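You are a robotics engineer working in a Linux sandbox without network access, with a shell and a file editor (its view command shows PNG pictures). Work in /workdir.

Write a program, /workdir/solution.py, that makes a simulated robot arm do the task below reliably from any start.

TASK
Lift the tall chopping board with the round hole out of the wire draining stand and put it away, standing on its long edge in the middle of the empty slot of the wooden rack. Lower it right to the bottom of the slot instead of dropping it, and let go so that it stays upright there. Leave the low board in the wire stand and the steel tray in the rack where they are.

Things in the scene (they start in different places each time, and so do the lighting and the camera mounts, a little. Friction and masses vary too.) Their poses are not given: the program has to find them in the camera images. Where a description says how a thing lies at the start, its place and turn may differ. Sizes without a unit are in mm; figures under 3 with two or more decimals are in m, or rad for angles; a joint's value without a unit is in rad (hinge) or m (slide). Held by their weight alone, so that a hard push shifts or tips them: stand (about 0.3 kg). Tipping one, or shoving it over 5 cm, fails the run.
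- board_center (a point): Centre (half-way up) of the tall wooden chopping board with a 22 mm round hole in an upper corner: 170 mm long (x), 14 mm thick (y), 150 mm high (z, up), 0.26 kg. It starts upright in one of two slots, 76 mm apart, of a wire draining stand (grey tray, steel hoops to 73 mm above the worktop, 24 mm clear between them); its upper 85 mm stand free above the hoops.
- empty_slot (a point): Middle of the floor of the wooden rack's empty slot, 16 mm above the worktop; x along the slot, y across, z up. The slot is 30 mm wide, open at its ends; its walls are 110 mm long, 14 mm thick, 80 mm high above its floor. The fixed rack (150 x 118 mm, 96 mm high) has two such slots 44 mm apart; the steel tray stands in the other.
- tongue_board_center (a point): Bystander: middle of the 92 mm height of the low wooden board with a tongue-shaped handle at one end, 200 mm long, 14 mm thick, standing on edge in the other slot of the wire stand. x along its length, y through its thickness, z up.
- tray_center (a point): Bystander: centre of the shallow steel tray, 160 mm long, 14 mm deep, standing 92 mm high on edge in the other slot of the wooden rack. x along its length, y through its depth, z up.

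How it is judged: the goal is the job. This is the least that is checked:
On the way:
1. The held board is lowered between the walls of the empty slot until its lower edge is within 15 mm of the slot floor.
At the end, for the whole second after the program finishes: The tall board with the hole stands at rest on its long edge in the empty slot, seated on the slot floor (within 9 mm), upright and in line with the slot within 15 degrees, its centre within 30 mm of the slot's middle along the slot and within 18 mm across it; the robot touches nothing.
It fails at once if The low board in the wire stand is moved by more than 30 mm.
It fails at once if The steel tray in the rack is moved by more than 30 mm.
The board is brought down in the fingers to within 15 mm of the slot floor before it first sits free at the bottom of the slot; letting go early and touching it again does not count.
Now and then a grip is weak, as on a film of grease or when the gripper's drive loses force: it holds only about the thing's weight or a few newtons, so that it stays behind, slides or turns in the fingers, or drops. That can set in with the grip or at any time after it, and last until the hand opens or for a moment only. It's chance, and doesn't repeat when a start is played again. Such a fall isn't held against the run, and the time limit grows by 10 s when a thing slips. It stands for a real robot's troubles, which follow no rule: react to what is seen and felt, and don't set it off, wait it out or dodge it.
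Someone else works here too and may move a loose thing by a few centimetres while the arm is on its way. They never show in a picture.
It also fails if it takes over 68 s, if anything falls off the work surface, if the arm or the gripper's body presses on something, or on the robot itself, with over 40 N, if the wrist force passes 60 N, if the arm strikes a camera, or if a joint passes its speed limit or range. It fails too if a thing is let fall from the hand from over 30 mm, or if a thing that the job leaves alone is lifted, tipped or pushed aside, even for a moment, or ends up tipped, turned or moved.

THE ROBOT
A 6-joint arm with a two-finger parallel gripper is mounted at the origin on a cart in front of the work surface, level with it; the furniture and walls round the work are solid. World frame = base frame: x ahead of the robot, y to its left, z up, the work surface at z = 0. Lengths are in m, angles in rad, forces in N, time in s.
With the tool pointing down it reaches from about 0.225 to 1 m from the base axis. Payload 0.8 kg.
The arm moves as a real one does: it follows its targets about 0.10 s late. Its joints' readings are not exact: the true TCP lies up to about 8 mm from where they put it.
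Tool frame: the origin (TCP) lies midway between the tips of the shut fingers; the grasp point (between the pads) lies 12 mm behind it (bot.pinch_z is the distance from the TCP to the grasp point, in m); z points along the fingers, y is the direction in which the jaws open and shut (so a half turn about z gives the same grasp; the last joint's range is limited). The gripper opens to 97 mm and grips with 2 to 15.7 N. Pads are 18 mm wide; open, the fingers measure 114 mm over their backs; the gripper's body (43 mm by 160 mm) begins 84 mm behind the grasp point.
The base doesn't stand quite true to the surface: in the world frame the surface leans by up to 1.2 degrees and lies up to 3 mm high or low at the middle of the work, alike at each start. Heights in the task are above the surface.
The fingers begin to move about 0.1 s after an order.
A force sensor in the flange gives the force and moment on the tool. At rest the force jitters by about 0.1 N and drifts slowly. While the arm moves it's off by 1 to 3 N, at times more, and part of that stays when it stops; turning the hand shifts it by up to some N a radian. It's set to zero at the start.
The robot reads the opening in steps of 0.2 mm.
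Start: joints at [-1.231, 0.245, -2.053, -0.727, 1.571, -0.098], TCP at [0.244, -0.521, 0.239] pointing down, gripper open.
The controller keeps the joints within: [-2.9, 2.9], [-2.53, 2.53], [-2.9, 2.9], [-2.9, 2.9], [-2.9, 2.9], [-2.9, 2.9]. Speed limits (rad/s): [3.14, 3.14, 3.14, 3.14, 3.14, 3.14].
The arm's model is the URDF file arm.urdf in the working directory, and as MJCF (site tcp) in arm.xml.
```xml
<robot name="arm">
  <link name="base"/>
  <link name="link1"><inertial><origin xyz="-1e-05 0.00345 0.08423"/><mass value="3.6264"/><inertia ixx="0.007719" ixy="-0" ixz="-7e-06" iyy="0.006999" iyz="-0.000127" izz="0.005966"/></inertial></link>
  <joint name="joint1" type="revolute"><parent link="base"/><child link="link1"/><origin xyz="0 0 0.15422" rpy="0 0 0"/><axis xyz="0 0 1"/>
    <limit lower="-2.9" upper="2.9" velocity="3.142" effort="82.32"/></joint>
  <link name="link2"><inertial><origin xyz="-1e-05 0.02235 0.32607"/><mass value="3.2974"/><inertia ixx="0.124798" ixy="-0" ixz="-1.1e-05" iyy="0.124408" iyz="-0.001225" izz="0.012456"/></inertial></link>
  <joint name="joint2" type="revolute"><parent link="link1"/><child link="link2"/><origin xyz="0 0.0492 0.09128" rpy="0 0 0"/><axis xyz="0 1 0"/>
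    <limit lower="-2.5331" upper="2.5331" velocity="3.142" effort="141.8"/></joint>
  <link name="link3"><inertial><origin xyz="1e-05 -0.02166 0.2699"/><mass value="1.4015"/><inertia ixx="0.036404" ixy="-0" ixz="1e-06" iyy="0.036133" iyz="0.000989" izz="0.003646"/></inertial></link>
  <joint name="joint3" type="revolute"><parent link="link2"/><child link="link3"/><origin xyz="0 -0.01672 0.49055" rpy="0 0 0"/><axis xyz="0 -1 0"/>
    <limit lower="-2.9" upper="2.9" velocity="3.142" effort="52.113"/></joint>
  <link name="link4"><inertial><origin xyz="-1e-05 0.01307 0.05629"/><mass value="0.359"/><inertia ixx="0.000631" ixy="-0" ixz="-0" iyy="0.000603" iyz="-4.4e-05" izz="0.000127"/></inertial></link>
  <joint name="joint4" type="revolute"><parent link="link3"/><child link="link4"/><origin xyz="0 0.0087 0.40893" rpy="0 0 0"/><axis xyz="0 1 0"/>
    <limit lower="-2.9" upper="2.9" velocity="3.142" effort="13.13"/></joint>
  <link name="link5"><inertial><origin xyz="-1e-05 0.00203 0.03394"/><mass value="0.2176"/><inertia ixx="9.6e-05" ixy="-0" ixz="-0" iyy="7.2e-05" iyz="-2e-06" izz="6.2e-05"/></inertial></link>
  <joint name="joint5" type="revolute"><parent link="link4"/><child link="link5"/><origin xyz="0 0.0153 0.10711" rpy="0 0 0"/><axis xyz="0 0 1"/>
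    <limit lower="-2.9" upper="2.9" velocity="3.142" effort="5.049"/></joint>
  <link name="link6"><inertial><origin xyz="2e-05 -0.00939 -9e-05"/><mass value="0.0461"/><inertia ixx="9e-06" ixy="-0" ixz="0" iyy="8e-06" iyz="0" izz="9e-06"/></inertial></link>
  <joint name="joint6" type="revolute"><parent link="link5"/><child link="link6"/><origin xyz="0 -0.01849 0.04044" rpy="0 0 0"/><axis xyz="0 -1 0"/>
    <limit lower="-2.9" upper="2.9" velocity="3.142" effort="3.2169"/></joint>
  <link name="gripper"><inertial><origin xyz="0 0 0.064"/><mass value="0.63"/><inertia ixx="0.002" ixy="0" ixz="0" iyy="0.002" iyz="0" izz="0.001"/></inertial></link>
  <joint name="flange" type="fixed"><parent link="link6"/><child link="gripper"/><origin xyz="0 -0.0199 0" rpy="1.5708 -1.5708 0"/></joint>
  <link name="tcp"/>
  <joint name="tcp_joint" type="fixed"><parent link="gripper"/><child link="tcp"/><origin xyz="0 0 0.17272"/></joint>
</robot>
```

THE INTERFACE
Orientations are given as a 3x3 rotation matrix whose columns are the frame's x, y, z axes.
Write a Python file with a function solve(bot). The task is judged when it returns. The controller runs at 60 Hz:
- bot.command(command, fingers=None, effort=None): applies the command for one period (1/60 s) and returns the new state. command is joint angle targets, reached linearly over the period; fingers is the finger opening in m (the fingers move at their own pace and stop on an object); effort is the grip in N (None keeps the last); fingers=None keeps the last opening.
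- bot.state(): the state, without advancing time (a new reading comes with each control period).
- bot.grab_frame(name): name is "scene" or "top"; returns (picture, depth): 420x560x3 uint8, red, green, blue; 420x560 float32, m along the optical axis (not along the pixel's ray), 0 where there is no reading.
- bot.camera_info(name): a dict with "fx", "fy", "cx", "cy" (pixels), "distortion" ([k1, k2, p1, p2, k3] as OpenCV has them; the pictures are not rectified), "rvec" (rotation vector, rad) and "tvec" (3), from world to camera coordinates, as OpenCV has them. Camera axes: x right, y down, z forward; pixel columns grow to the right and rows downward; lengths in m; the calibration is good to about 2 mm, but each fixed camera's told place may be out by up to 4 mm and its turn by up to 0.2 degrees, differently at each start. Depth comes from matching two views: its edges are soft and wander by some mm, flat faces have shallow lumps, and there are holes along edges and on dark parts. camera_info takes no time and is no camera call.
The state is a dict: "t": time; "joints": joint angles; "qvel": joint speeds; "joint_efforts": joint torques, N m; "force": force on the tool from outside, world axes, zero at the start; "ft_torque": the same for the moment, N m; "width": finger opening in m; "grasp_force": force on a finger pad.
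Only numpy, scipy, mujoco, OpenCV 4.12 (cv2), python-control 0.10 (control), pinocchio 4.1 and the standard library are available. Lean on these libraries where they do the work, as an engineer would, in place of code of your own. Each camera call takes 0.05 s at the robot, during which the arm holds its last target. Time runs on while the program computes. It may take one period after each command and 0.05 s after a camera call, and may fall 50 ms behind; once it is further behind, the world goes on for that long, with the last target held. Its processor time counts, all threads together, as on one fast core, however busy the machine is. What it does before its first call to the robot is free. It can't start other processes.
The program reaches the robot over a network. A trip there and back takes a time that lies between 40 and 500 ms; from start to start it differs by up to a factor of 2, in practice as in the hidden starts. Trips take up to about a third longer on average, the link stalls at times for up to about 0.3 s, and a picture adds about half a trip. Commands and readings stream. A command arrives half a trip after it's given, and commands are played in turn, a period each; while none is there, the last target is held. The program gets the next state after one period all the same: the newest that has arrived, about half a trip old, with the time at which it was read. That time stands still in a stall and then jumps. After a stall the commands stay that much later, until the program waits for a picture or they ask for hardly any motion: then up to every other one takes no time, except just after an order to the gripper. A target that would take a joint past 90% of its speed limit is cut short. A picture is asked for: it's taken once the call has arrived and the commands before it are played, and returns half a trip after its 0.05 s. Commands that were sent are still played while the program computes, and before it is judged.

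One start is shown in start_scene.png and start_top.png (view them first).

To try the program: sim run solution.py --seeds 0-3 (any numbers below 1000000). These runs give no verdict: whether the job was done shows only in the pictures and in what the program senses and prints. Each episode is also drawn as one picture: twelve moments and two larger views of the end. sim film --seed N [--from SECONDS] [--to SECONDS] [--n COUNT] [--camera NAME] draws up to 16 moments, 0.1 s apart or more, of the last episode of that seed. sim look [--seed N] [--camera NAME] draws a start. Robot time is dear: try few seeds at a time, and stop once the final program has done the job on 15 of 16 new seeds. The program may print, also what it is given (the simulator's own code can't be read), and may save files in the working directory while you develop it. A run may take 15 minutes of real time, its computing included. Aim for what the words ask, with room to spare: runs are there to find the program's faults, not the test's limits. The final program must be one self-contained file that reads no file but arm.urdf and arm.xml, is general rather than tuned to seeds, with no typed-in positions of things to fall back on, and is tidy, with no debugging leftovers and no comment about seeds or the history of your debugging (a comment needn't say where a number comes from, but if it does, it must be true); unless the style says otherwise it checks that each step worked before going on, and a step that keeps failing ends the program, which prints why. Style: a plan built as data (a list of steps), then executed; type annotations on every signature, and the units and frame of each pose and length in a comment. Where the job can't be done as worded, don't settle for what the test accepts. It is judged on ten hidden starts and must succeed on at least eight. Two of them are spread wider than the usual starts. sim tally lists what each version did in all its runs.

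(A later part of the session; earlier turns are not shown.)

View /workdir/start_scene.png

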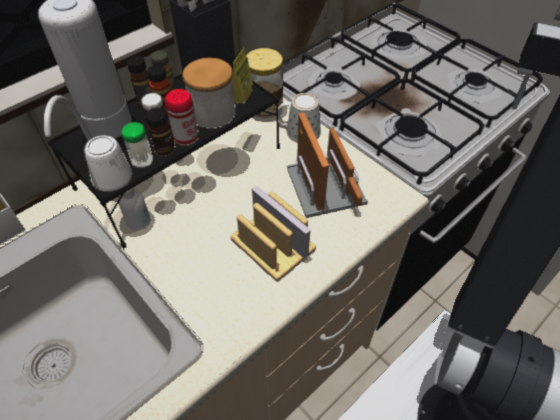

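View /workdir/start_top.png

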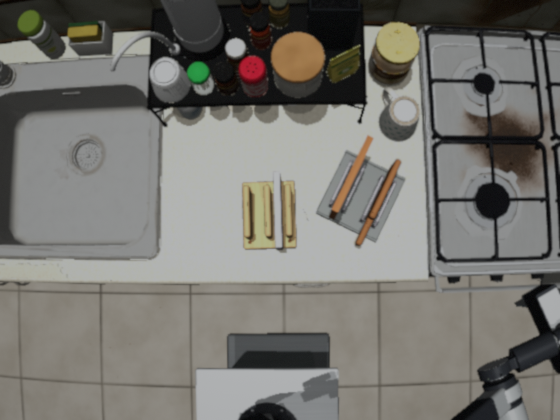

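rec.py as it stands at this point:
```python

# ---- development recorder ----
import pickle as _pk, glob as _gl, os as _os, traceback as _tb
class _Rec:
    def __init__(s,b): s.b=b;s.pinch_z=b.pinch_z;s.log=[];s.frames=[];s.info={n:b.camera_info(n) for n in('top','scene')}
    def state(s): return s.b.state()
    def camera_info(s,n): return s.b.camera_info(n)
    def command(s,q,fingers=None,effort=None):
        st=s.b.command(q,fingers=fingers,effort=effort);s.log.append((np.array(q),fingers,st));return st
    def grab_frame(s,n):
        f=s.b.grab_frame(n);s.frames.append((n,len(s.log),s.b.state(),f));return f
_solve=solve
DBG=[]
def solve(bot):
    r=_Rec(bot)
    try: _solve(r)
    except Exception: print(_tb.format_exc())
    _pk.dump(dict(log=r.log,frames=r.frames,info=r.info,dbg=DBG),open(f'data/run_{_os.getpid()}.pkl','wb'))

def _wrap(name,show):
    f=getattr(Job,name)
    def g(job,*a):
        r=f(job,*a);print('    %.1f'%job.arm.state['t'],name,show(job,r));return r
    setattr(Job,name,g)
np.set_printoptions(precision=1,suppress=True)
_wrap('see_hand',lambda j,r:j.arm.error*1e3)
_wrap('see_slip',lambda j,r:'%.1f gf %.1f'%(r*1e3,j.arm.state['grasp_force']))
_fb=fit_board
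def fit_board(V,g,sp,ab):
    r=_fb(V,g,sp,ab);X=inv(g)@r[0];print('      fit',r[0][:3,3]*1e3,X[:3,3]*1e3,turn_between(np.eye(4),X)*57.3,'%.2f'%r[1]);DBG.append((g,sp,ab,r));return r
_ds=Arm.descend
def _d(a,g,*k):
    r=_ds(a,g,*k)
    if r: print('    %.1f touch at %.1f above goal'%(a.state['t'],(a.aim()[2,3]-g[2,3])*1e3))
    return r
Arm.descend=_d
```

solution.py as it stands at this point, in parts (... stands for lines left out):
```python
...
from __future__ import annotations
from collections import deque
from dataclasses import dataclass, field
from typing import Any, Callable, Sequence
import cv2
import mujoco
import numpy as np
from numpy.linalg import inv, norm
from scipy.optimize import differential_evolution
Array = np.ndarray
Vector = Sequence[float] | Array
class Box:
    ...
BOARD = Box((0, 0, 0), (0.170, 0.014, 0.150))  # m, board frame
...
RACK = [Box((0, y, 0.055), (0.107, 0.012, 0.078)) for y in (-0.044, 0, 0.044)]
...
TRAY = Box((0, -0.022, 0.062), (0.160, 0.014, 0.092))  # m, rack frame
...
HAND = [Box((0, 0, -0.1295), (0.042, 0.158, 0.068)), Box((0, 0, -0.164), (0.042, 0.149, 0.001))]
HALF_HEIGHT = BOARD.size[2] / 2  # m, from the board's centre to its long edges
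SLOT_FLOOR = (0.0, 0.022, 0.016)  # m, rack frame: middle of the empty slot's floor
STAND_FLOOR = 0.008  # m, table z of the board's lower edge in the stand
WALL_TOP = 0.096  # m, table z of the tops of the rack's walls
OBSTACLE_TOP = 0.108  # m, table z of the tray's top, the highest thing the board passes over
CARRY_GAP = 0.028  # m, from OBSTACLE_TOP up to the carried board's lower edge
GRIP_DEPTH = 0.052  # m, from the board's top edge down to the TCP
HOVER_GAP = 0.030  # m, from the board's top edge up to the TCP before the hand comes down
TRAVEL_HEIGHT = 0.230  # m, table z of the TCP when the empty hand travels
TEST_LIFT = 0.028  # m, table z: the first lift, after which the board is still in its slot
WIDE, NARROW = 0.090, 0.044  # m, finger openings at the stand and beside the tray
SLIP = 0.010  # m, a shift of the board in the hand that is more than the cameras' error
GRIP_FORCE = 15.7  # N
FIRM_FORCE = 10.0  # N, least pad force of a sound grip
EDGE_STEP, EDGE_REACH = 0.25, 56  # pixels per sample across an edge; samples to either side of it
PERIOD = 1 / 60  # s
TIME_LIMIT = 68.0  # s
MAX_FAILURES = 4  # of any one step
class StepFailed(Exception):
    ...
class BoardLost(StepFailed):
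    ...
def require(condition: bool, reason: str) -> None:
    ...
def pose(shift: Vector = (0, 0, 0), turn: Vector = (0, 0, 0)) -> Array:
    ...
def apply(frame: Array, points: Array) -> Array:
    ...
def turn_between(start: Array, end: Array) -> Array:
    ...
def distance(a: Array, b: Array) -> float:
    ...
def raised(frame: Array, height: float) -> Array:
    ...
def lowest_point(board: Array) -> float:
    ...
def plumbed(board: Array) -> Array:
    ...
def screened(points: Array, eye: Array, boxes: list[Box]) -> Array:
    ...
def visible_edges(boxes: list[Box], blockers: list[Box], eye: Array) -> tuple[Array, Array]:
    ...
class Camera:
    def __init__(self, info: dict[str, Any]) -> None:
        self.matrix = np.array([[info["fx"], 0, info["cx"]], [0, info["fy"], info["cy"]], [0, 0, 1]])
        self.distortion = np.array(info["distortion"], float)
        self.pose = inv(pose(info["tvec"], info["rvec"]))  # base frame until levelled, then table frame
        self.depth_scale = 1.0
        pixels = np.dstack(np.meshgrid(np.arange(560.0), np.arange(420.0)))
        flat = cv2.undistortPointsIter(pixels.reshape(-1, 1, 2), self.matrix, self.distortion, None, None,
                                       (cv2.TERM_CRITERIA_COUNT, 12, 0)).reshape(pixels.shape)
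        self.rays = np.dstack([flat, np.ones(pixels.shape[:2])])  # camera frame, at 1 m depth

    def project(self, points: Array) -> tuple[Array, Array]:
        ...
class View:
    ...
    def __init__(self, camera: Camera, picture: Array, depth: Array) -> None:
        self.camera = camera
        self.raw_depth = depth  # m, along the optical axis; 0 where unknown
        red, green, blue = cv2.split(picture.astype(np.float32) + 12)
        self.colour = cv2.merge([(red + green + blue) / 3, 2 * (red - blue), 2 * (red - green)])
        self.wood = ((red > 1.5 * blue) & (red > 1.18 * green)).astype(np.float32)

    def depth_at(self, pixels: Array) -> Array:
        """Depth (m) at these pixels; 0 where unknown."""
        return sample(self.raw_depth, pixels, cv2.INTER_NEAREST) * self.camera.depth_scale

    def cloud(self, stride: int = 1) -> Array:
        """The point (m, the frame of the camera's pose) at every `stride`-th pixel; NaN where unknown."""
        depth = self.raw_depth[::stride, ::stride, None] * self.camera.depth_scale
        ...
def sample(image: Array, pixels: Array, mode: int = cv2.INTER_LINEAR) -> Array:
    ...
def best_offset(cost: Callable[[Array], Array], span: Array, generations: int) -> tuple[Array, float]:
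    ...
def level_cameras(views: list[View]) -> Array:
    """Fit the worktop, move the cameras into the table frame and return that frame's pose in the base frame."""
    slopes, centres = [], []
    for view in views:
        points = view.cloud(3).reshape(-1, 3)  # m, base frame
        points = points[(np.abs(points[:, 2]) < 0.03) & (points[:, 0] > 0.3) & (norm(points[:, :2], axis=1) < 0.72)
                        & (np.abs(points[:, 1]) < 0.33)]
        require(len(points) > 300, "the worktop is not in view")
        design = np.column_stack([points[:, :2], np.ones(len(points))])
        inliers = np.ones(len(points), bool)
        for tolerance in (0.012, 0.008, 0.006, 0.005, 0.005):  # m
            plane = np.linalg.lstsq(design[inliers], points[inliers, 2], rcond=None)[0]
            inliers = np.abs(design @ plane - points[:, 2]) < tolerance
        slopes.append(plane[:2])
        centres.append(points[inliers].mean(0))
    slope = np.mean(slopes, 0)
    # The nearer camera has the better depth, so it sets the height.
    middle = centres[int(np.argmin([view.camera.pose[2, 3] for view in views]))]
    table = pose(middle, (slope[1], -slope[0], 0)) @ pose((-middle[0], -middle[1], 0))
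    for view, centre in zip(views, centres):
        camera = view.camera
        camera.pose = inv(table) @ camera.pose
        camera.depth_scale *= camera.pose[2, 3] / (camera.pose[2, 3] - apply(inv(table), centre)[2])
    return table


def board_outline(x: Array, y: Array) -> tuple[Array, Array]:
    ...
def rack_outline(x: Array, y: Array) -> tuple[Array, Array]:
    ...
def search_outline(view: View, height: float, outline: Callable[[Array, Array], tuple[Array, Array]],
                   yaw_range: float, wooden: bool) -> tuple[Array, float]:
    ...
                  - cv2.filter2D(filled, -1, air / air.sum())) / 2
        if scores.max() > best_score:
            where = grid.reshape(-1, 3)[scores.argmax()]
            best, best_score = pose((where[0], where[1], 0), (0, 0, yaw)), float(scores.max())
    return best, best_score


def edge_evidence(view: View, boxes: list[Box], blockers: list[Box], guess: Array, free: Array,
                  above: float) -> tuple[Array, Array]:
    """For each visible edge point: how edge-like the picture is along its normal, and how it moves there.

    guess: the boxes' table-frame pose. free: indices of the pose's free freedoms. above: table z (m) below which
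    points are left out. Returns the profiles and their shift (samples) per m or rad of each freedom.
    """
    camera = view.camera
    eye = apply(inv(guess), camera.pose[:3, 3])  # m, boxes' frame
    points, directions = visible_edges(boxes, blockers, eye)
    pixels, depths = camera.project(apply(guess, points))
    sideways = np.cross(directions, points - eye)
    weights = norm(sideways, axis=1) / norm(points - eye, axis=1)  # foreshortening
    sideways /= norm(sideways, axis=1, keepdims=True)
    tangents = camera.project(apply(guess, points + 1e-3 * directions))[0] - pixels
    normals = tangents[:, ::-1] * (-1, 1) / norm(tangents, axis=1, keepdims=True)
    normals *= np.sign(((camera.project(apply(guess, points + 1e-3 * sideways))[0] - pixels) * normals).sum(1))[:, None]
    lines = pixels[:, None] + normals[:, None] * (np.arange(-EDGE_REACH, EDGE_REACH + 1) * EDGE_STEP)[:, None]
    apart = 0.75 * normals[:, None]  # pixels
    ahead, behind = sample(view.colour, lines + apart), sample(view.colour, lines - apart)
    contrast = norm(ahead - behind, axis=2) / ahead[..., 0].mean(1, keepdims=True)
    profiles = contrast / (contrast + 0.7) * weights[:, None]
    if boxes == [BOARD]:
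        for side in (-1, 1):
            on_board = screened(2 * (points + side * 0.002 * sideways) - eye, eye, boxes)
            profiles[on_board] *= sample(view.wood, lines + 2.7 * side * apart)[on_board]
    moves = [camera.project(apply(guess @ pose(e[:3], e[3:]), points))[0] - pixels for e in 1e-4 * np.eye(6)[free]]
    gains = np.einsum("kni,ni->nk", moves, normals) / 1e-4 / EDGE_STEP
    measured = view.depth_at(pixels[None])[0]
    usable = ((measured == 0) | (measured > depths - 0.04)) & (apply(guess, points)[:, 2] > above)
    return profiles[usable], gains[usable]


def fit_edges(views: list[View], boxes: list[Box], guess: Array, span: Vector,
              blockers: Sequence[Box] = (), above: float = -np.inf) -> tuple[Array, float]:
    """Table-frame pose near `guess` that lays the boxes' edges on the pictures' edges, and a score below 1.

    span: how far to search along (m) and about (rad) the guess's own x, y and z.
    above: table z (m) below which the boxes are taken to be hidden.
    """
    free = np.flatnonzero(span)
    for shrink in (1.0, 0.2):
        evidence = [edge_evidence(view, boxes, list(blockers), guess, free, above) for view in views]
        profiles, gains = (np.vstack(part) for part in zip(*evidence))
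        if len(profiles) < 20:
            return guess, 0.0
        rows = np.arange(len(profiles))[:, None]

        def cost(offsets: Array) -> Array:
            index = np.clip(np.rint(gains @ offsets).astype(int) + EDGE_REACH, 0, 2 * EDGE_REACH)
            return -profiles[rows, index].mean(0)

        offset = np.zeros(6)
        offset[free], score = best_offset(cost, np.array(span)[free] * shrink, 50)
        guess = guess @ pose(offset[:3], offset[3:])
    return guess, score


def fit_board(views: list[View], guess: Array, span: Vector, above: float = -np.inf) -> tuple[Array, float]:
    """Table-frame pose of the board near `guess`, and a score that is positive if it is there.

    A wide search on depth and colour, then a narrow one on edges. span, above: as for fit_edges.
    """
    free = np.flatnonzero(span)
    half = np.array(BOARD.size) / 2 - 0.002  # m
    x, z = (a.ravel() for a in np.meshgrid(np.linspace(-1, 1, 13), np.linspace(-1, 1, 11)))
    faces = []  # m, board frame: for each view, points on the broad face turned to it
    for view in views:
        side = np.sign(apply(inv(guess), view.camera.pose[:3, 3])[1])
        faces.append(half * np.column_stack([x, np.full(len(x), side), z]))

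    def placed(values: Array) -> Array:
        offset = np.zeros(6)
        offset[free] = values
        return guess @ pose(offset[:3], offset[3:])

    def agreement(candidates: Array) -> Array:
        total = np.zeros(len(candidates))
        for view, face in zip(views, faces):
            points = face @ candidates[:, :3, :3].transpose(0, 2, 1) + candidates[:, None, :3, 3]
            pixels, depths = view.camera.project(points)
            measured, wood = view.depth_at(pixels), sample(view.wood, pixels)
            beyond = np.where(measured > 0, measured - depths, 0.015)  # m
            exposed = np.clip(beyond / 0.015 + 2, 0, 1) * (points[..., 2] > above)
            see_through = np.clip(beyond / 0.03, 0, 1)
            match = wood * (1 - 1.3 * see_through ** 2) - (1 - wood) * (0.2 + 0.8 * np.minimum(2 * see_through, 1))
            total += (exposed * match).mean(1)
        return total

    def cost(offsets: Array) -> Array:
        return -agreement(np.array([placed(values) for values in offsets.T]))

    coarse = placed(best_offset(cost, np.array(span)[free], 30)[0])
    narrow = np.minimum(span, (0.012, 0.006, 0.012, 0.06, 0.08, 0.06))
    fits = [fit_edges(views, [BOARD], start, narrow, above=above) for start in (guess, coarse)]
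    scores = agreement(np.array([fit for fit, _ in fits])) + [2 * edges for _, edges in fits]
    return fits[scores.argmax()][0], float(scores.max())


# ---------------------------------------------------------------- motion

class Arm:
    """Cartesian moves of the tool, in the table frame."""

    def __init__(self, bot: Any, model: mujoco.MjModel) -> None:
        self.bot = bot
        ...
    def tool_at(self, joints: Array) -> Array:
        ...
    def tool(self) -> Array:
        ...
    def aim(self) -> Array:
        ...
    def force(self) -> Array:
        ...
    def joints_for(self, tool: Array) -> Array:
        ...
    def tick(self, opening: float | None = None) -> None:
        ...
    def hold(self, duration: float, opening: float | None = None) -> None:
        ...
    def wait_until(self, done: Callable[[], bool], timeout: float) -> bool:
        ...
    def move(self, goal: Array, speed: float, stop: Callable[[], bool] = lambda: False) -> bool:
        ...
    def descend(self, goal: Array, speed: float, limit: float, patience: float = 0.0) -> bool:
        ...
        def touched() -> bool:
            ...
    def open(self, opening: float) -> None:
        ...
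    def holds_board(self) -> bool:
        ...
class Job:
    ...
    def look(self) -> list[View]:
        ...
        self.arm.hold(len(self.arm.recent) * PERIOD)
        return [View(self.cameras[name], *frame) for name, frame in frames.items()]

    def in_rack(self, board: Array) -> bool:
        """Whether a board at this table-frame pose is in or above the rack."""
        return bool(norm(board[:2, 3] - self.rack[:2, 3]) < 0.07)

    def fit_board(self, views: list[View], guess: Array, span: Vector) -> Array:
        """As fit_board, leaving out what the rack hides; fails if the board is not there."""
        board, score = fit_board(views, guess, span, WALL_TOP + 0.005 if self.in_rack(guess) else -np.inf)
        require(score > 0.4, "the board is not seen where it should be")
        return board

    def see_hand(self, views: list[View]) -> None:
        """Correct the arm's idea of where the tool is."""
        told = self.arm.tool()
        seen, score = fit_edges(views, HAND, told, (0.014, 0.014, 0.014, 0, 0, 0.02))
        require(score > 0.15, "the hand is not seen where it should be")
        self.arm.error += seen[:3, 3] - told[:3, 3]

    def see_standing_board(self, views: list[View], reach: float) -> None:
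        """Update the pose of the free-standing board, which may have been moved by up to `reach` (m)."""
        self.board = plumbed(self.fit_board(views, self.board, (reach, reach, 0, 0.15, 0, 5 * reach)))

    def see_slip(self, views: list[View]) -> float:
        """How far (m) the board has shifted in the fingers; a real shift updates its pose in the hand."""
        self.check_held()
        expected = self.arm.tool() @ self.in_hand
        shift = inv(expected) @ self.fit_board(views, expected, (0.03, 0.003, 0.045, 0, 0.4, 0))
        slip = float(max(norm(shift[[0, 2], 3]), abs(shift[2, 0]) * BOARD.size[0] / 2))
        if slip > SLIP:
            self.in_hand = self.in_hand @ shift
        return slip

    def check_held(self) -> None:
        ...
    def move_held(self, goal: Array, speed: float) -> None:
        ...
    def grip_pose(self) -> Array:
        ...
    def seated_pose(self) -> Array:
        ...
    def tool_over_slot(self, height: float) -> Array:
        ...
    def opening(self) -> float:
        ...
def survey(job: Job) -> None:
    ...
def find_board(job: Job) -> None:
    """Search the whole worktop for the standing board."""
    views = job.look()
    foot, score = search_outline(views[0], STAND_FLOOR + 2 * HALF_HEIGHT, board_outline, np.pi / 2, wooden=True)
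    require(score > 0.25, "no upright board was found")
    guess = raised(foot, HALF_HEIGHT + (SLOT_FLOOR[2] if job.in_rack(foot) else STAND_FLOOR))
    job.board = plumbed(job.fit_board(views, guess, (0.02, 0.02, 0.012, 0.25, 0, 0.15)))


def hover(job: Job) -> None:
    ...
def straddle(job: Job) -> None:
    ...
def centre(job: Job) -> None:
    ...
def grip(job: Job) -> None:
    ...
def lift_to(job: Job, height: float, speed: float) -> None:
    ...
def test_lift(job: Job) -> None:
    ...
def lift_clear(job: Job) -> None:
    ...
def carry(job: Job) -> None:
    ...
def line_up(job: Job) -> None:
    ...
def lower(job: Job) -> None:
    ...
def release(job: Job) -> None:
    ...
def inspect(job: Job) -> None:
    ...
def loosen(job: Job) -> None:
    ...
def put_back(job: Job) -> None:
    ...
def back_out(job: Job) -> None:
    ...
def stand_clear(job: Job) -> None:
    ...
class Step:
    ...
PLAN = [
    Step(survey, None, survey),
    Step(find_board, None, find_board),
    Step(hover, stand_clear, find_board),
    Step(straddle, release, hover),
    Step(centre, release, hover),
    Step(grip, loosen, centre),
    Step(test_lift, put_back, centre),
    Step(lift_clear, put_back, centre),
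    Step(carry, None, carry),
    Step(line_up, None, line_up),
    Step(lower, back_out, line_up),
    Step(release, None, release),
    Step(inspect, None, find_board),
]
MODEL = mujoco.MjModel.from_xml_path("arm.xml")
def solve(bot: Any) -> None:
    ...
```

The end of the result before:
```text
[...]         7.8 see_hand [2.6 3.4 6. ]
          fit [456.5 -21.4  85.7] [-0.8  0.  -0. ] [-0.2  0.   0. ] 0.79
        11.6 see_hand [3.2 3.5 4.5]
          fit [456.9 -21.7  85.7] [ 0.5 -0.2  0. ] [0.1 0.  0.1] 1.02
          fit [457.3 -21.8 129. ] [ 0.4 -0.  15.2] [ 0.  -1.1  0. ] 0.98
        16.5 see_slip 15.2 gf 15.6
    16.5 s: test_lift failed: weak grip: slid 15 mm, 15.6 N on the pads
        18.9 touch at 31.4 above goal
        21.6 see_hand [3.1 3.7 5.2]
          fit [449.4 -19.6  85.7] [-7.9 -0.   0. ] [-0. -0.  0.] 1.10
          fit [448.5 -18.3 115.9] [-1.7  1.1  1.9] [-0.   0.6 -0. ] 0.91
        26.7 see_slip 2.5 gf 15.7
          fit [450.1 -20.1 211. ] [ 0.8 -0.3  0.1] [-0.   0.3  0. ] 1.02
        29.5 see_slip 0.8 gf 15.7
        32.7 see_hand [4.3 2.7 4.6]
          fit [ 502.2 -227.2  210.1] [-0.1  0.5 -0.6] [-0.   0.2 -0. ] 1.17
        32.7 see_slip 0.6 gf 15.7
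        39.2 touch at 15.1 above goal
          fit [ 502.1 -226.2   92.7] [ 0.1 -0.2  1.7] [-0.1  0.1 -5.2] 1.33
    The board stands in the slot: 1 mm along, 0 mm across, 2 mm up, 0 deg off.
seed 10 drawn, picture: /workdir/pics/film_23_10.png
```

```bash
cd /workdir; cat > replay.py <<'E'
import solution as S,pickle,numpy as np,sys,cv2
from solution import *
np.set_printoptions(precision=1,suppress=True,linewidth=170)
_vi=View.__init__
def vi(s,c,p,d): _vi(s,c,p,d);s.rgb=p
View.__init__=vi
class Bot:
    def __init__(s,d): s.d=d;s.k=0
    def state(s): return s.d['frames'][max(s.k-1,0)][2]
    def command(s,*a,**k): return s.state()
    def camera_info(s,n): return s.d['info'][n]
    def grab_frame(s,n): s.k+=1;return s.d['frames'][s.k-1][3]
def load(s):
    d=pickle.load(open(f'data/r{s}.pkl','rb'));b=Bot(d);j=Job(b,Arm(b,MODEL),{n:Camera(b.camera_info(n)) for n in('top','scene')});survey(j);return d,b,j
def tile(v,T,boxes=[BOARD],mask=False):
    im=v.rgb[...,::-1].copy()
    if mask: im=cv2.cvtColor((v.wood*255).astype('u1'),cv2.COLOR_GRAY2BGR)
    im=cv2.resize(im,None,fx=3,fy=3,interpolation=cv2.INTER_CUBIC)
    p,_=visible_edges(boxes,[],apply(inv(T),v.camera.pose[:3,3]))
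    for u in v.camera.project(apply(T,p))[0]: cv2.circle(im,tuple(np.round((u+.5)*3-.5).astype(int)),1,(0,255,0),-1)
    u=v.camera.project(apply(T,np.array(boxes[0].centre,float)))[0]*3;return cv2.getRectSubPix(im,(420,420),(float(int(u[0])),float(int(u[1]))))
if __name__=='__main__':
    rows=[]
    for a in sys.argv[1:]:
        s,k=map(int,a.split(':'));d,b,j=load(s);b.k=2+2*k;V=j.look();g,sp,ab,r=d['dbg'][k];T,sc=fit_board(V,g,sp,ab);X=inv(g)@T;print(a,X[:3,3]*1e3,turn_between(np.eye(4),X)*57.3,sc)
        rows.append(np.hstack([tile(v,T,mask=m) for v in V for m in(0,1)]))
    cv2.imwrite('pics/z.png',np.vstack(rows))
E
python3 replay.py 4:1 6:2 7:2 10:3
```

View /workdir/pics/z.png

```text
4:1 [-1.   0.1  0. ] [ 0. -0.  0.] 0.3841660102193669
6:2 [-0.2  0.1  0. ] [-0.2  0.   0.3] 0.4727446504129829
7:2 [ 5.  -4.6 -0.1] [-4.7  0.   1.1] 0.7606891622396792
10:3 [ 0.4 -0.  15.2] [ 0.  -1.1  0. ] 0.9759453171824071
```

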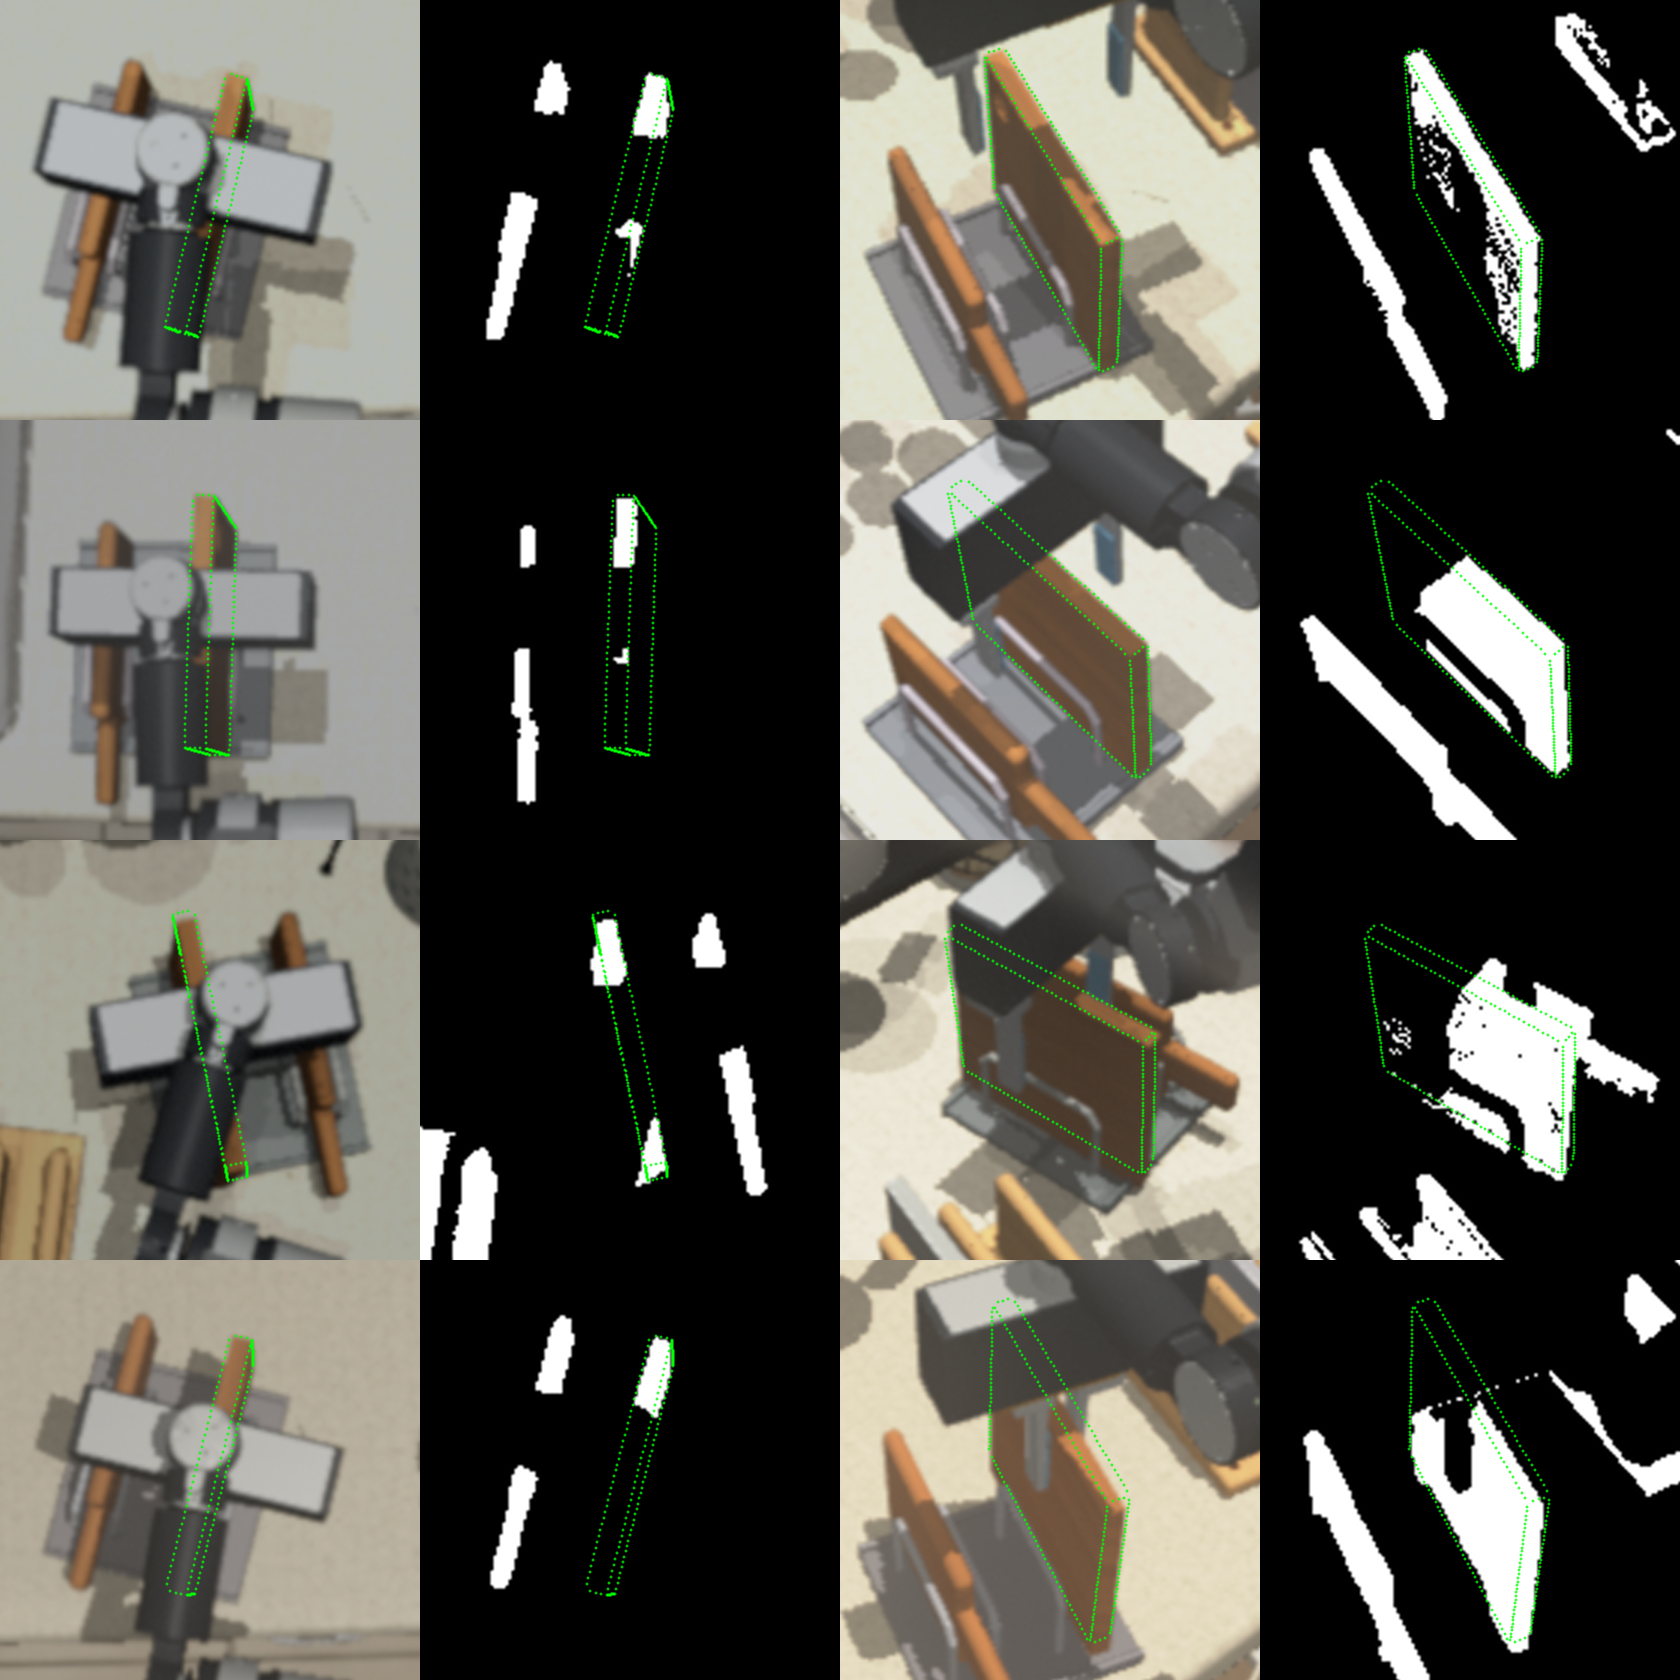

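```bash
cd /workdir; python3 - <<'E'
s=open('solution.py').read()
def rep(a,b):
    global s
    assert s.count(a)==1,a
    s=s.replace(a,b)
def between(a,b,new):
    global s
    i=s.index(a);j=s.index(b,i);s=s[:i]+new+s[j:]
rep("        self.depth_scale = 1.0\n","        self.depth_scale = 1.0\n        self.tint = np.ones(2)  # the worktop's red over green and red over blue, if above 1\n")
between("        red, green, blue = cv2.split","\n    def depth_at",'''        self.channels = picture.astype(np.float32) + 12  # red, green, blue; lifted to quieten the darkest pixels
        red, green, blue = cv2.split(self.channels)
        self.colour = cv2.merge([(red + green + blue) / 3, 2 * (red - blue), 2 * (red - green)])
        self.wood = np.clip(np.minimum((red / green / camera.tint[0] - 1.06) / 0.06,
                                       (red / blue / camera.tint[1] - 1.08) / 0.12), 0, 1).astype(np.float32)
''')
between('''        points = view.cloud(3).reshape''','''        require(len(points)''','''        cloud = view.cloud(3)  # m, base frame
        near = ((np.abs(cloud[..., 2]) < 0.03) & (cloud[..., 0] > 0.3) & (norm(cloud[..., :2], axis=2) < 0.72)
                & (np.abs(cloud[..., 1]) < 0.33))
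        points = cloud[near]
''')
rep("        slopes.append(plane[:2])\n","""        red, green, blue = np.median(view.channels[::3, ::3][near][inliers], axis=0)
        view.camera.tint = np.maximum((red / green, red / blue), 1)
        slopes.append(plane[:2])
""")
rep('''def edge_evidence(view: View, boxes: list[Box], blockers: list[Box], guess: Array, free: Array,
                  above: float) -> tuple[Array, Array]:''','''def uncluttered(points: Array, heights: Array) -> Array:
    """Which points (m, board frame) at these heights (m, table z) are clear of the hoops or walls of a slot."""
    return (heights > WALL_TOP + 0.005) | (np.abs(points[:, 0]) > 0.065)


def edge_evidence(view: View, boxes: list[Box], blockers: list[Box], guess: Array, free: Array) -> tuple[Array, Array]:''')
rep('''freedoms. above: table z (m) below which
    points are left out. Returns''','''freedoms.
    Returns''')
rep('''    if boxes == [BOARD]:
''','''    measured = view.depth_at(pixels[None])[0]
    usable = (measured == 0) | (measured > depths - 0.04)
    if boxes == [BOARD]:
        usable &= uncluttered(points, apply(guess, points)[:, 2])
''')
rep('''    measured = view.depth_at(pixels[None])[0]
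    usable = ((measured == 0) | (measured > depths - 0.04)) & (apply(guess, points)[:, 2] > above)
''','')
rep("blockers: Sequence[Box] = (), above: float = -np.inf)","blockers: Sequence[Box] = ())")
rep("    above: table z (m) below which the boxes are taken to be hidden.\n","")
rep("guess, free, above) for","guess, free) for")
between("def fit_board(views","    def placed(",'''def visible_faces(eye: Array) -> tuple[Array, Array]:
    """Points (m) on the board's faces that are turned to `eye` (m), both in the board frame, and their weights.

    A weight is the area that the point covers as seen from the eye, in units of the board's broad face.
    """
    size = np.array(BOARD.size)
    ticks = [((np.arange(count) + 0.5) / count - 0.5) * length for count, length in zip((16, 3, 14), size)]
    points, weights = [], []
    for axis in range(3):
        lines = ticks[:axis] + [[np.sign(eye[axis]) * size[axis] / 2]] + ticks[axis + 1:]
        face = np.stack(np.meshgrid(*lines), -1).reshape(-1, 3)
        points.append(face)
        weights.append(np.full(len(face), size[1] / size[axis] * abs(eye[axis]) / norm(eye) / len(face)))
    return np.vstack(points), np.concatenate(weights)


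def fit_board(views: list[View], guess: Array, span: Vector) -> tuple[Array, float]:
    """Table-frame pose of the board near `guess`, and a score that is positive if it is there.

    A wide search on depth and colour, then a narrow one on edges. span: as for fit_edges.
    """
    free = np.flatnonzero(span)
    faces = [visible_faces(apply(inv(guess), view.camera.pose[:3, 3])) for view in views]
    area = sum(weights.sum() for _, weights in faces)

''')
rep("for view, face in zip(views, faces)","for view, (face, weights) in zip(views, faces)")
rep("(points[..., 2] > above)","uncluttered(face, points[..., 2])")
rep("total += (exposed * match).mean(1)","total += (exposed * match) @ weights / area")
between("    narrow = np.minimum","    return fits[",'''    narrow = np.minimum(span, (0.008, 0.004, 0.006, 0.04, 0.06, 0.04))
    fits = [fit_edges(views, [BOARD], start, narrow) for start in (guess, coarse)]
    scores = 2 * agreement(np.array([fit for fit, _ in fits])) + [edges for _, edges in fits]
''')
between("    def fit_board(self","    def see_hand","")
rep("self.fit_board(views, self.board","board_near(views, self.board")
rep("self.fit_board(views, expected","board_near(views, expected")
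rep("job.fit_board(","board_near(")
rep('''# ---------------------------------------------------------------- motion''','''def board_near(views: list[View], guess: Array, span: Vector) -> Array:
    """The table-frame pose from fit_board; fails the step if the board is not there."""
    board, score = fit_board(views, guess, span)
    require(score > 0.25, "the board is not seen where it should be")
    return board


# ---------------------------------------------------------------- motion''')
open('solution.py','w').write(s)
r=open('rec.py').read().replace("g,sp,ab):","g,sp):").replace("_fb(V,g,sp,ab)","_fb(V,g,sp)").replace("(g,sp,ab,r)","(g,sp,0,r)");open('rec.py','w').write(r)
r=open('replay.py').read().replace("fit_board(V,g,sp,ab)","fit_board(V,g,sp)");open('replay.py','w').write(r)
E
cat > reg.py <<'E'
from replay import *
import time,multiprocessing as mp
cv2.setNumThreads(1)
def one(s):
    rng=np.random.default_rng(s);d,b,j=load(s);out=[]
    for k,(g,sp,ab,r) in enumerate(d['dbg']):
        b.k=2+2*k;V=j.look();sp=np.array(sp,float);t=time.process_time();T0,sc=fit_board(V,g,sp);t=time.process_time()-t;X0=inv(g)@T0;E=[]
        for i in range(5):
            e=rng.uniform(-1,1,6)*sp*.65
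            if sp[4]>0: e[2]=abs(e[2]);e[1]=0
            T,s2=fit_board(V,T0@pose(e[:3],e[3:]),sp);X=inv(T0)@T;E.append([*X[:3,3]*1e3,*turn_between(np.eye(4),X)*57.3])
        out.append(f"{s}:{k} {'held' if sp[4]>0 else 'free'} {X0[:3,3]*1e3} {turn_between(np.eye(4),X0)*57.3} sc {sc:.2f} | worst {np.abs(E).max(0)} {t:.2f}s")
    return '\n'.join(out)
with mp.Pool(4) as p: print('\n'.join(p.map(one,map(int,sys.argv[1:]))))
E
OMP_NUM_THREADS=1 OPENBLAS_NUM_THREADS=1 python3 reg.py 1 2 3 4 6 7 8 9 10
```

```text
1:0 free [ 2.5 -3.8 -1.2] [-0.6 -0.  -1.5] sc 1.23 | worst [0.6 0.4 0.5 0.2 0.1 0.1] 0.37s
1:1 free [-0.   0.1 -0.1] [-0.4  0.  -0.1] sc 0.90 | worst [1.3 0.9 2.  0.2 0.1 0.2] 0.28s
1:2 free [ 0.4 -0.1 -0. ] [-0.4  0.   0. ] sc 0.75 | worst [1.  0.6 1.5 0.3 0.  0.3] 0.29s
1:3 held [ 6.4 -4.  -7.9] [ 0.  -0.1 -0. ] sc 0.77 | worst [7.  5.1 9.8 0.  2.7 0. ] 0.28s
1:4 held [0.5 0.2 0.8] [-0.  -0.2  0. ] sc 1.07 | worst [0.7 0.3 0.6 0.  0.4 0. ] 0.27s
1:5 held [-0.1  0.2  0.8] [ 0.  -0.6  0. ] sc 1.24 | worst [0.3 0.1 1.  0.  0.1 0. ] 0.30s
1:6 free [-1.6 -1.4  1.3] [-0.2  0.  -1.8] sc 1.22 | worst [3.3 1.5 1.3 0.7 0.1 0.3] 0.37s
2:0 free [ 1.   3.4 -1.7] [-0.1  0.  -5. ] sc 1.24 | worst [0.3 0.1 1.2 0.2 0.1 0.2] 0.38s
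2:1 free [ 0.6 -0.3  0. ] [-0.2  0.   0.1] sc 0.91 | worst [0.5 0.2 2.  0.1 0.  0.2] 0.30s
2:2 free [ 0.1 -0.2 -0. ] [-0.5  0.   0.2] sc 0.74 | worst [0.9 0.1 1.3 0.1 0.1 0.2] 0.28s
2:3 held [-0.3  0.2  0. ] [ 0.   0.4 -0. ] sc 0.62 | worst [0.8 0.2 1.  0.  0.3 0. ] 0.27s
2:4 held [ 0.7 -0.1  1.1] [-0.  -0.4 -0. ] sc 0.70 | worst [0.5 0.1 1.2 0.  0.6 0. ] 0.29s
2:5 held [ 1.7  0.  -3. ] [ 0.   0.4 -0. ] sc 1.34 | worst [0.5 0.4 0.8 0.  0.1 0. ] 0.28s
2:6 free [ 5.2 -1.6  0.8] [-0.6 -0.  -1.5] sc 1.26 | worst [3.2 1.6 8.1 0.6 0.1 0.4] 0.39s
3:0 free [-5.2 -1.4 -1.3] [-0.3  0.  -0.1] sc 1.17 | worst [0.4 0.5 1.2 0.2 0.  0.4] 0.38s
3:1 free [-1.1 -0.3 -0. ] [-0.8 -0.  -1.1] sc 0.92 | worst [3.9 2.  2.7 0.5 0.1 0.7] 0.30s
3:2 free [ 0.4 -0.4  0. ] [-0.8  0.   0.5] sc 0.74 | worst [1.6 0.4 0.8 1.1 0.2 1.1] 0.29s
3:3 held [-0.2  0.1  0.2] [0.  0.1 0. ] sc 0.74 | worst [1.  0.5 0.5 0.  0.3 0. ] 0.29s
3:4 held [ 0.2 -0.   0.1] [0.  0.2 0. ] sc 1.09 | worst [0.9 0.4 1.  0.  0.4 0. ] 0.30s
3:5 held [-0.1 -0.9 -1.8] [-0.  -0.1 -0. ] sc 1.06 | worst [0.3 0.4 0.7 0.  0.3 0. ] 0.31s
3:6 free [ 5.3 -5.  -4.1] [-0.5  0.1  2.3] sc 1.18 | worst [3.6 1.8 5.8 1.1 0.1 0.4] 0.39s
4:0 free [-2.5  1.7 -3. ] [-0.1 -0.  -0. ] sc 1.32 | worst [0.7 0.5 1.3 0.1 0.1 0.2] 0.40s
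4:1 free [-1.8  0.2  0. ] [-0.3 -0.  -0.2] sc 0.95 | worst [0.5 0.3 0.9 0.1 0.  0.1] 0.28s
4:2 free [ 1.1  3.  -1.8] [-0.1 -0.   0. ] sc 1.29 | worst [0.5 0.2 0.9 0.1 0.1 0.3] 0.35s
4:3 free [-0.9  0.3  0. ] [-0.2 -0.  -0.1] sc 1.04 | worst [0.9 0.2 0.9 0.1 0.1 0.3] 0.29s
4:4 free [ 0.1  0.3 -0. ] [-0.2  0.  -0.1] sc 0.78 | worst [0.6 0.4 2.3 0.1 0.1 0.2] 0.27s
4:5 held [-0.4  0.4  0.4] [ 0.  -0.1  0. ] sc 0.88 | worst [0.4 0.3 0.8 0.  0.3 0. ] 0.29s
4:6 held [ 1.7 -0.3 -0.5] [-0.  -0.2 -0. ] sc 1.12 | worst [0.7 0.2 0.6 0.  0.3 0. ] 0.29s
4:7 held [ 1.  -0.5 -0.2] [ 0. -0. -0.] sc 1.23 | worst [0.7 0.4 0.3 0.  0.2 0. ] 0.29s
4:8 free [ 6.1 -5.   1.1] [-0.8 -0.  -2.5] sc 1.30 | worst [0.5 0.2 0.5 0.1 0.1 0.1] 0.37s
6:0 free [ 3.2  0.5 -1.4] [ 0.2 -0.  -0. ] sc 1.28 | worst [0.2 0.2 1.6 0.1 0.  0.2] 0.37s
6:1 free [0.2 0.5 0. ] [0.  0.  0.3] sc 0.98 | worst [0.5 0.4 2.1 0.1 0.1 0.3] 0.31s
6:2 free [-0.5  0.1  0. ] [ 0.  -0.   0.2] sc 0.74 | worst [0.6 0.3 1.4 0.1 0.  0.2] 0.31s
6:3 held [-0.4  0.5 -0.8] [ 0.   0.2 -0. ] sc 0.76 | worst [0.4 0.2 0.9 0.  0.3 0. ] 0.29s
6:4 held [0.8 0.4 1. ] [ 0.   0.1 -0. ] sc 1.14 | worst [0.2 0.2 0.8 0.  0.3 0. ] 0.28s
6:5 held [ 0.7 -0.2 -1.4] [-0.   0.6 -0. ] sc 1.40 | worst [0.3 0.2 0.5 0.  0.3 0. ] 0.29s
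6:6 free [ 2.8 -1.1  1.2] [-0.4  0.  -3.2] sc 1.22 | worst [1.5 2.4 3.9 0.4 0.1 1.1] 0.37s
7:0 free [10.9 -1.9 -1.2] [-0.7  0.   0.1] sc 1.21 | worst [0.5 0.5 0.6 0.2 0.1 0.2] 0.37s
7:1 free [-0.4 -0.5 -0.2] [-0.9  0.  -0.3] sc 0.93 | worst [0.9 0.9 2.4 0.3 0.2 0.4] 0.31s
7:2 free [0.6 0.1 0. ] [-0.4 -0.   0.5] sc 0.80 | worst [0.6 0.5 1.3 0.5 0.1 0.2] 0.29s
7:3 held [-5.3  1.9  1.6] [-0.  -0.2  0. ] sc 0.88 | worst [0.5 0.4 1.2 0.  0.1 0. ] 0.31s
7:4 held [-3.8 -0.4 -3.5] [0.  0.6 0. ] sc 1.26 | worst [0.6 0.9 2.6 0.  0.1 0. ] 0.29s
7:5 held [-4.6 -1.  -2.7] [-0.  -0.2 -0. ] sc 1.11 | worst [6.4 4.6 9.  0.  0.3 0. ] 0.30s
7:6 free [3.8 0.6 1.3] [0.1 0.  2.2] sc 1.28 | worst [2.4 2.7 0.7 2.  0.2 0.2] 0.38s
8:0 free [ 6.8  6.7 -4.3] [-0.1 -0.  -0.4] sc 1.30 | worst [0.8 0.2 0.8 0.2 0.  0.2] 0.39s
8:1 free [ 2.  -0.6  0. ] [-0.5  0.   0.2] sc 1.12 | worst [1.8 0.8 1.5 0.1 0.1 0.2] 0.31s
8:2 free [-1.3  0.7 -0. ] [-0.2  0.   0. ] sc 0.74 | worst [0.4 0.4 1.  0.1 0.1 0.2] 0.27s
8:3 held [-0.5  0.9 -0.8] [ 0.   0.3 -0. ] sc 0.77 | worst [0.3 0.3 1.3 0.  0.2 0. ] 0.29s
8:4 held [ 2.1  0.1 -0.8] [ 0.  -0.1 -0. ] sc 1.03 | worst [0.4 0.2 0.9 0.  0.3 0. ] 0.30s
8:5 held [0.8 0.  0. ] [-0.   0.3 -0. ] sc 1.49 | worst [0.4 0.6 0.7 0.  0.2 0. ] 0.31s
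8:6 free [ 0.4 -3.2  0.9] [-0.7 -0.  -1.1] sc 1.35 | worst [0.6 0.6 0.3 0.1 0.2 0.3] 0.38s
9:0 free [ 2.9 -5.8 -0.9] [-1.6  0.1  1.3] sc 1.22 | worst [0.7 2.5 2.5 1.1 0.2 0.4] 0.37s
9:1 free [ 0.2  0.3 -0.1] [-0.9  0.   0. ] sc 1.01 | worst [1.5 6.6 2.4 5.8 0.3 0.3] 0.29s
9:2 free [ 0.2 -1.5 -0.3] [-2.2  0.   0.4] sc 0.87 | worst [0.4 2.  2.  1.5 0.2 0.3] 0.28s
9:3 held [-0.7  1.8 -0.2] [-0.   0.2  0. ] sc 1.11 | worst [0.2 0.3 0.2 0.  0.2 0. ] 0.32s
9:4 held [0.1 0.6 0.1] [-0.  0.  0.] sc 1.49 | worst [0.4 0.3 0.3 0.  0.4 0. ] 0.30s
9:5 held [-0.9 -0.5  0.6] [ 0.   0.5 -0. ] sc 1.15 | worst [0.3 0.4 1.3 0.  0.7 0. ] 0.30s
9:6 free [ 1.6 -2.   1.8] [-0.5 -0.  -2. ] sc 1.18 | worst [0.2 0.7 0.3 0.7 0.2 0.6] 0.39s
10:0 free [ 3.9  0.5 -1.5] [-0.3  0.  -1. ] sc 1.25 | worst [0.2 0.3 0.5 0.3 0.  0.2] 0.38s
10:1 free [-1.  -0.1 -0. ] [-0.2 -0.  -0.1] sc 0.97 | worst [0.7 0.4 1.5 0.1 0.1 0.1] 0.31s
10:2 free [ 0.5 -0.5  0. ] [-0.2 -0.   0. ] sc 0.86 | worst [0.4 0.3 1.2 0.3 0.  0.2] 0.28s
10:3 held [ 0.7  0.2 -0.8] [ 0.   0.2 -0. ] sc 0.83 | worst [0.4 0.1 1.2 0.  0.2 0. ] 0.28s
10:4 free [-7.8 -0.3 -0. ] [-0.2  0.  -0. ] sc 0.89 | worst [0.9 0.6 1.7 0.3 0.1 0.2] 0.29s
10:5 held [-1.6  0.7  1.3] [-0.   0.7  0. ] sc 0.80 | worst [0.6 0.3 1.6 0.  0.4 0. ] 0.30s
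10:6 held [ 1.2 -0.4 -0.1] [-0.   0.3  0. ] sc 1.00 | worst [0.8 0.4 1.  0.  0.2 0. ] 0.29s
10:7 held [-0.4  1.  -0.1] [ 0.   0.3 -0. ] sc 1.21 | worst [0.4 0.4 0.6 0.  0.3 0. ] 0.27s
10:8 free [ 0.9 -1.6  1.2] [-1.  -0.1 -5.1] sc 1.24 | worst [0.5 0.8 0.3 0.5 0.1 0.2] 0.39s
```

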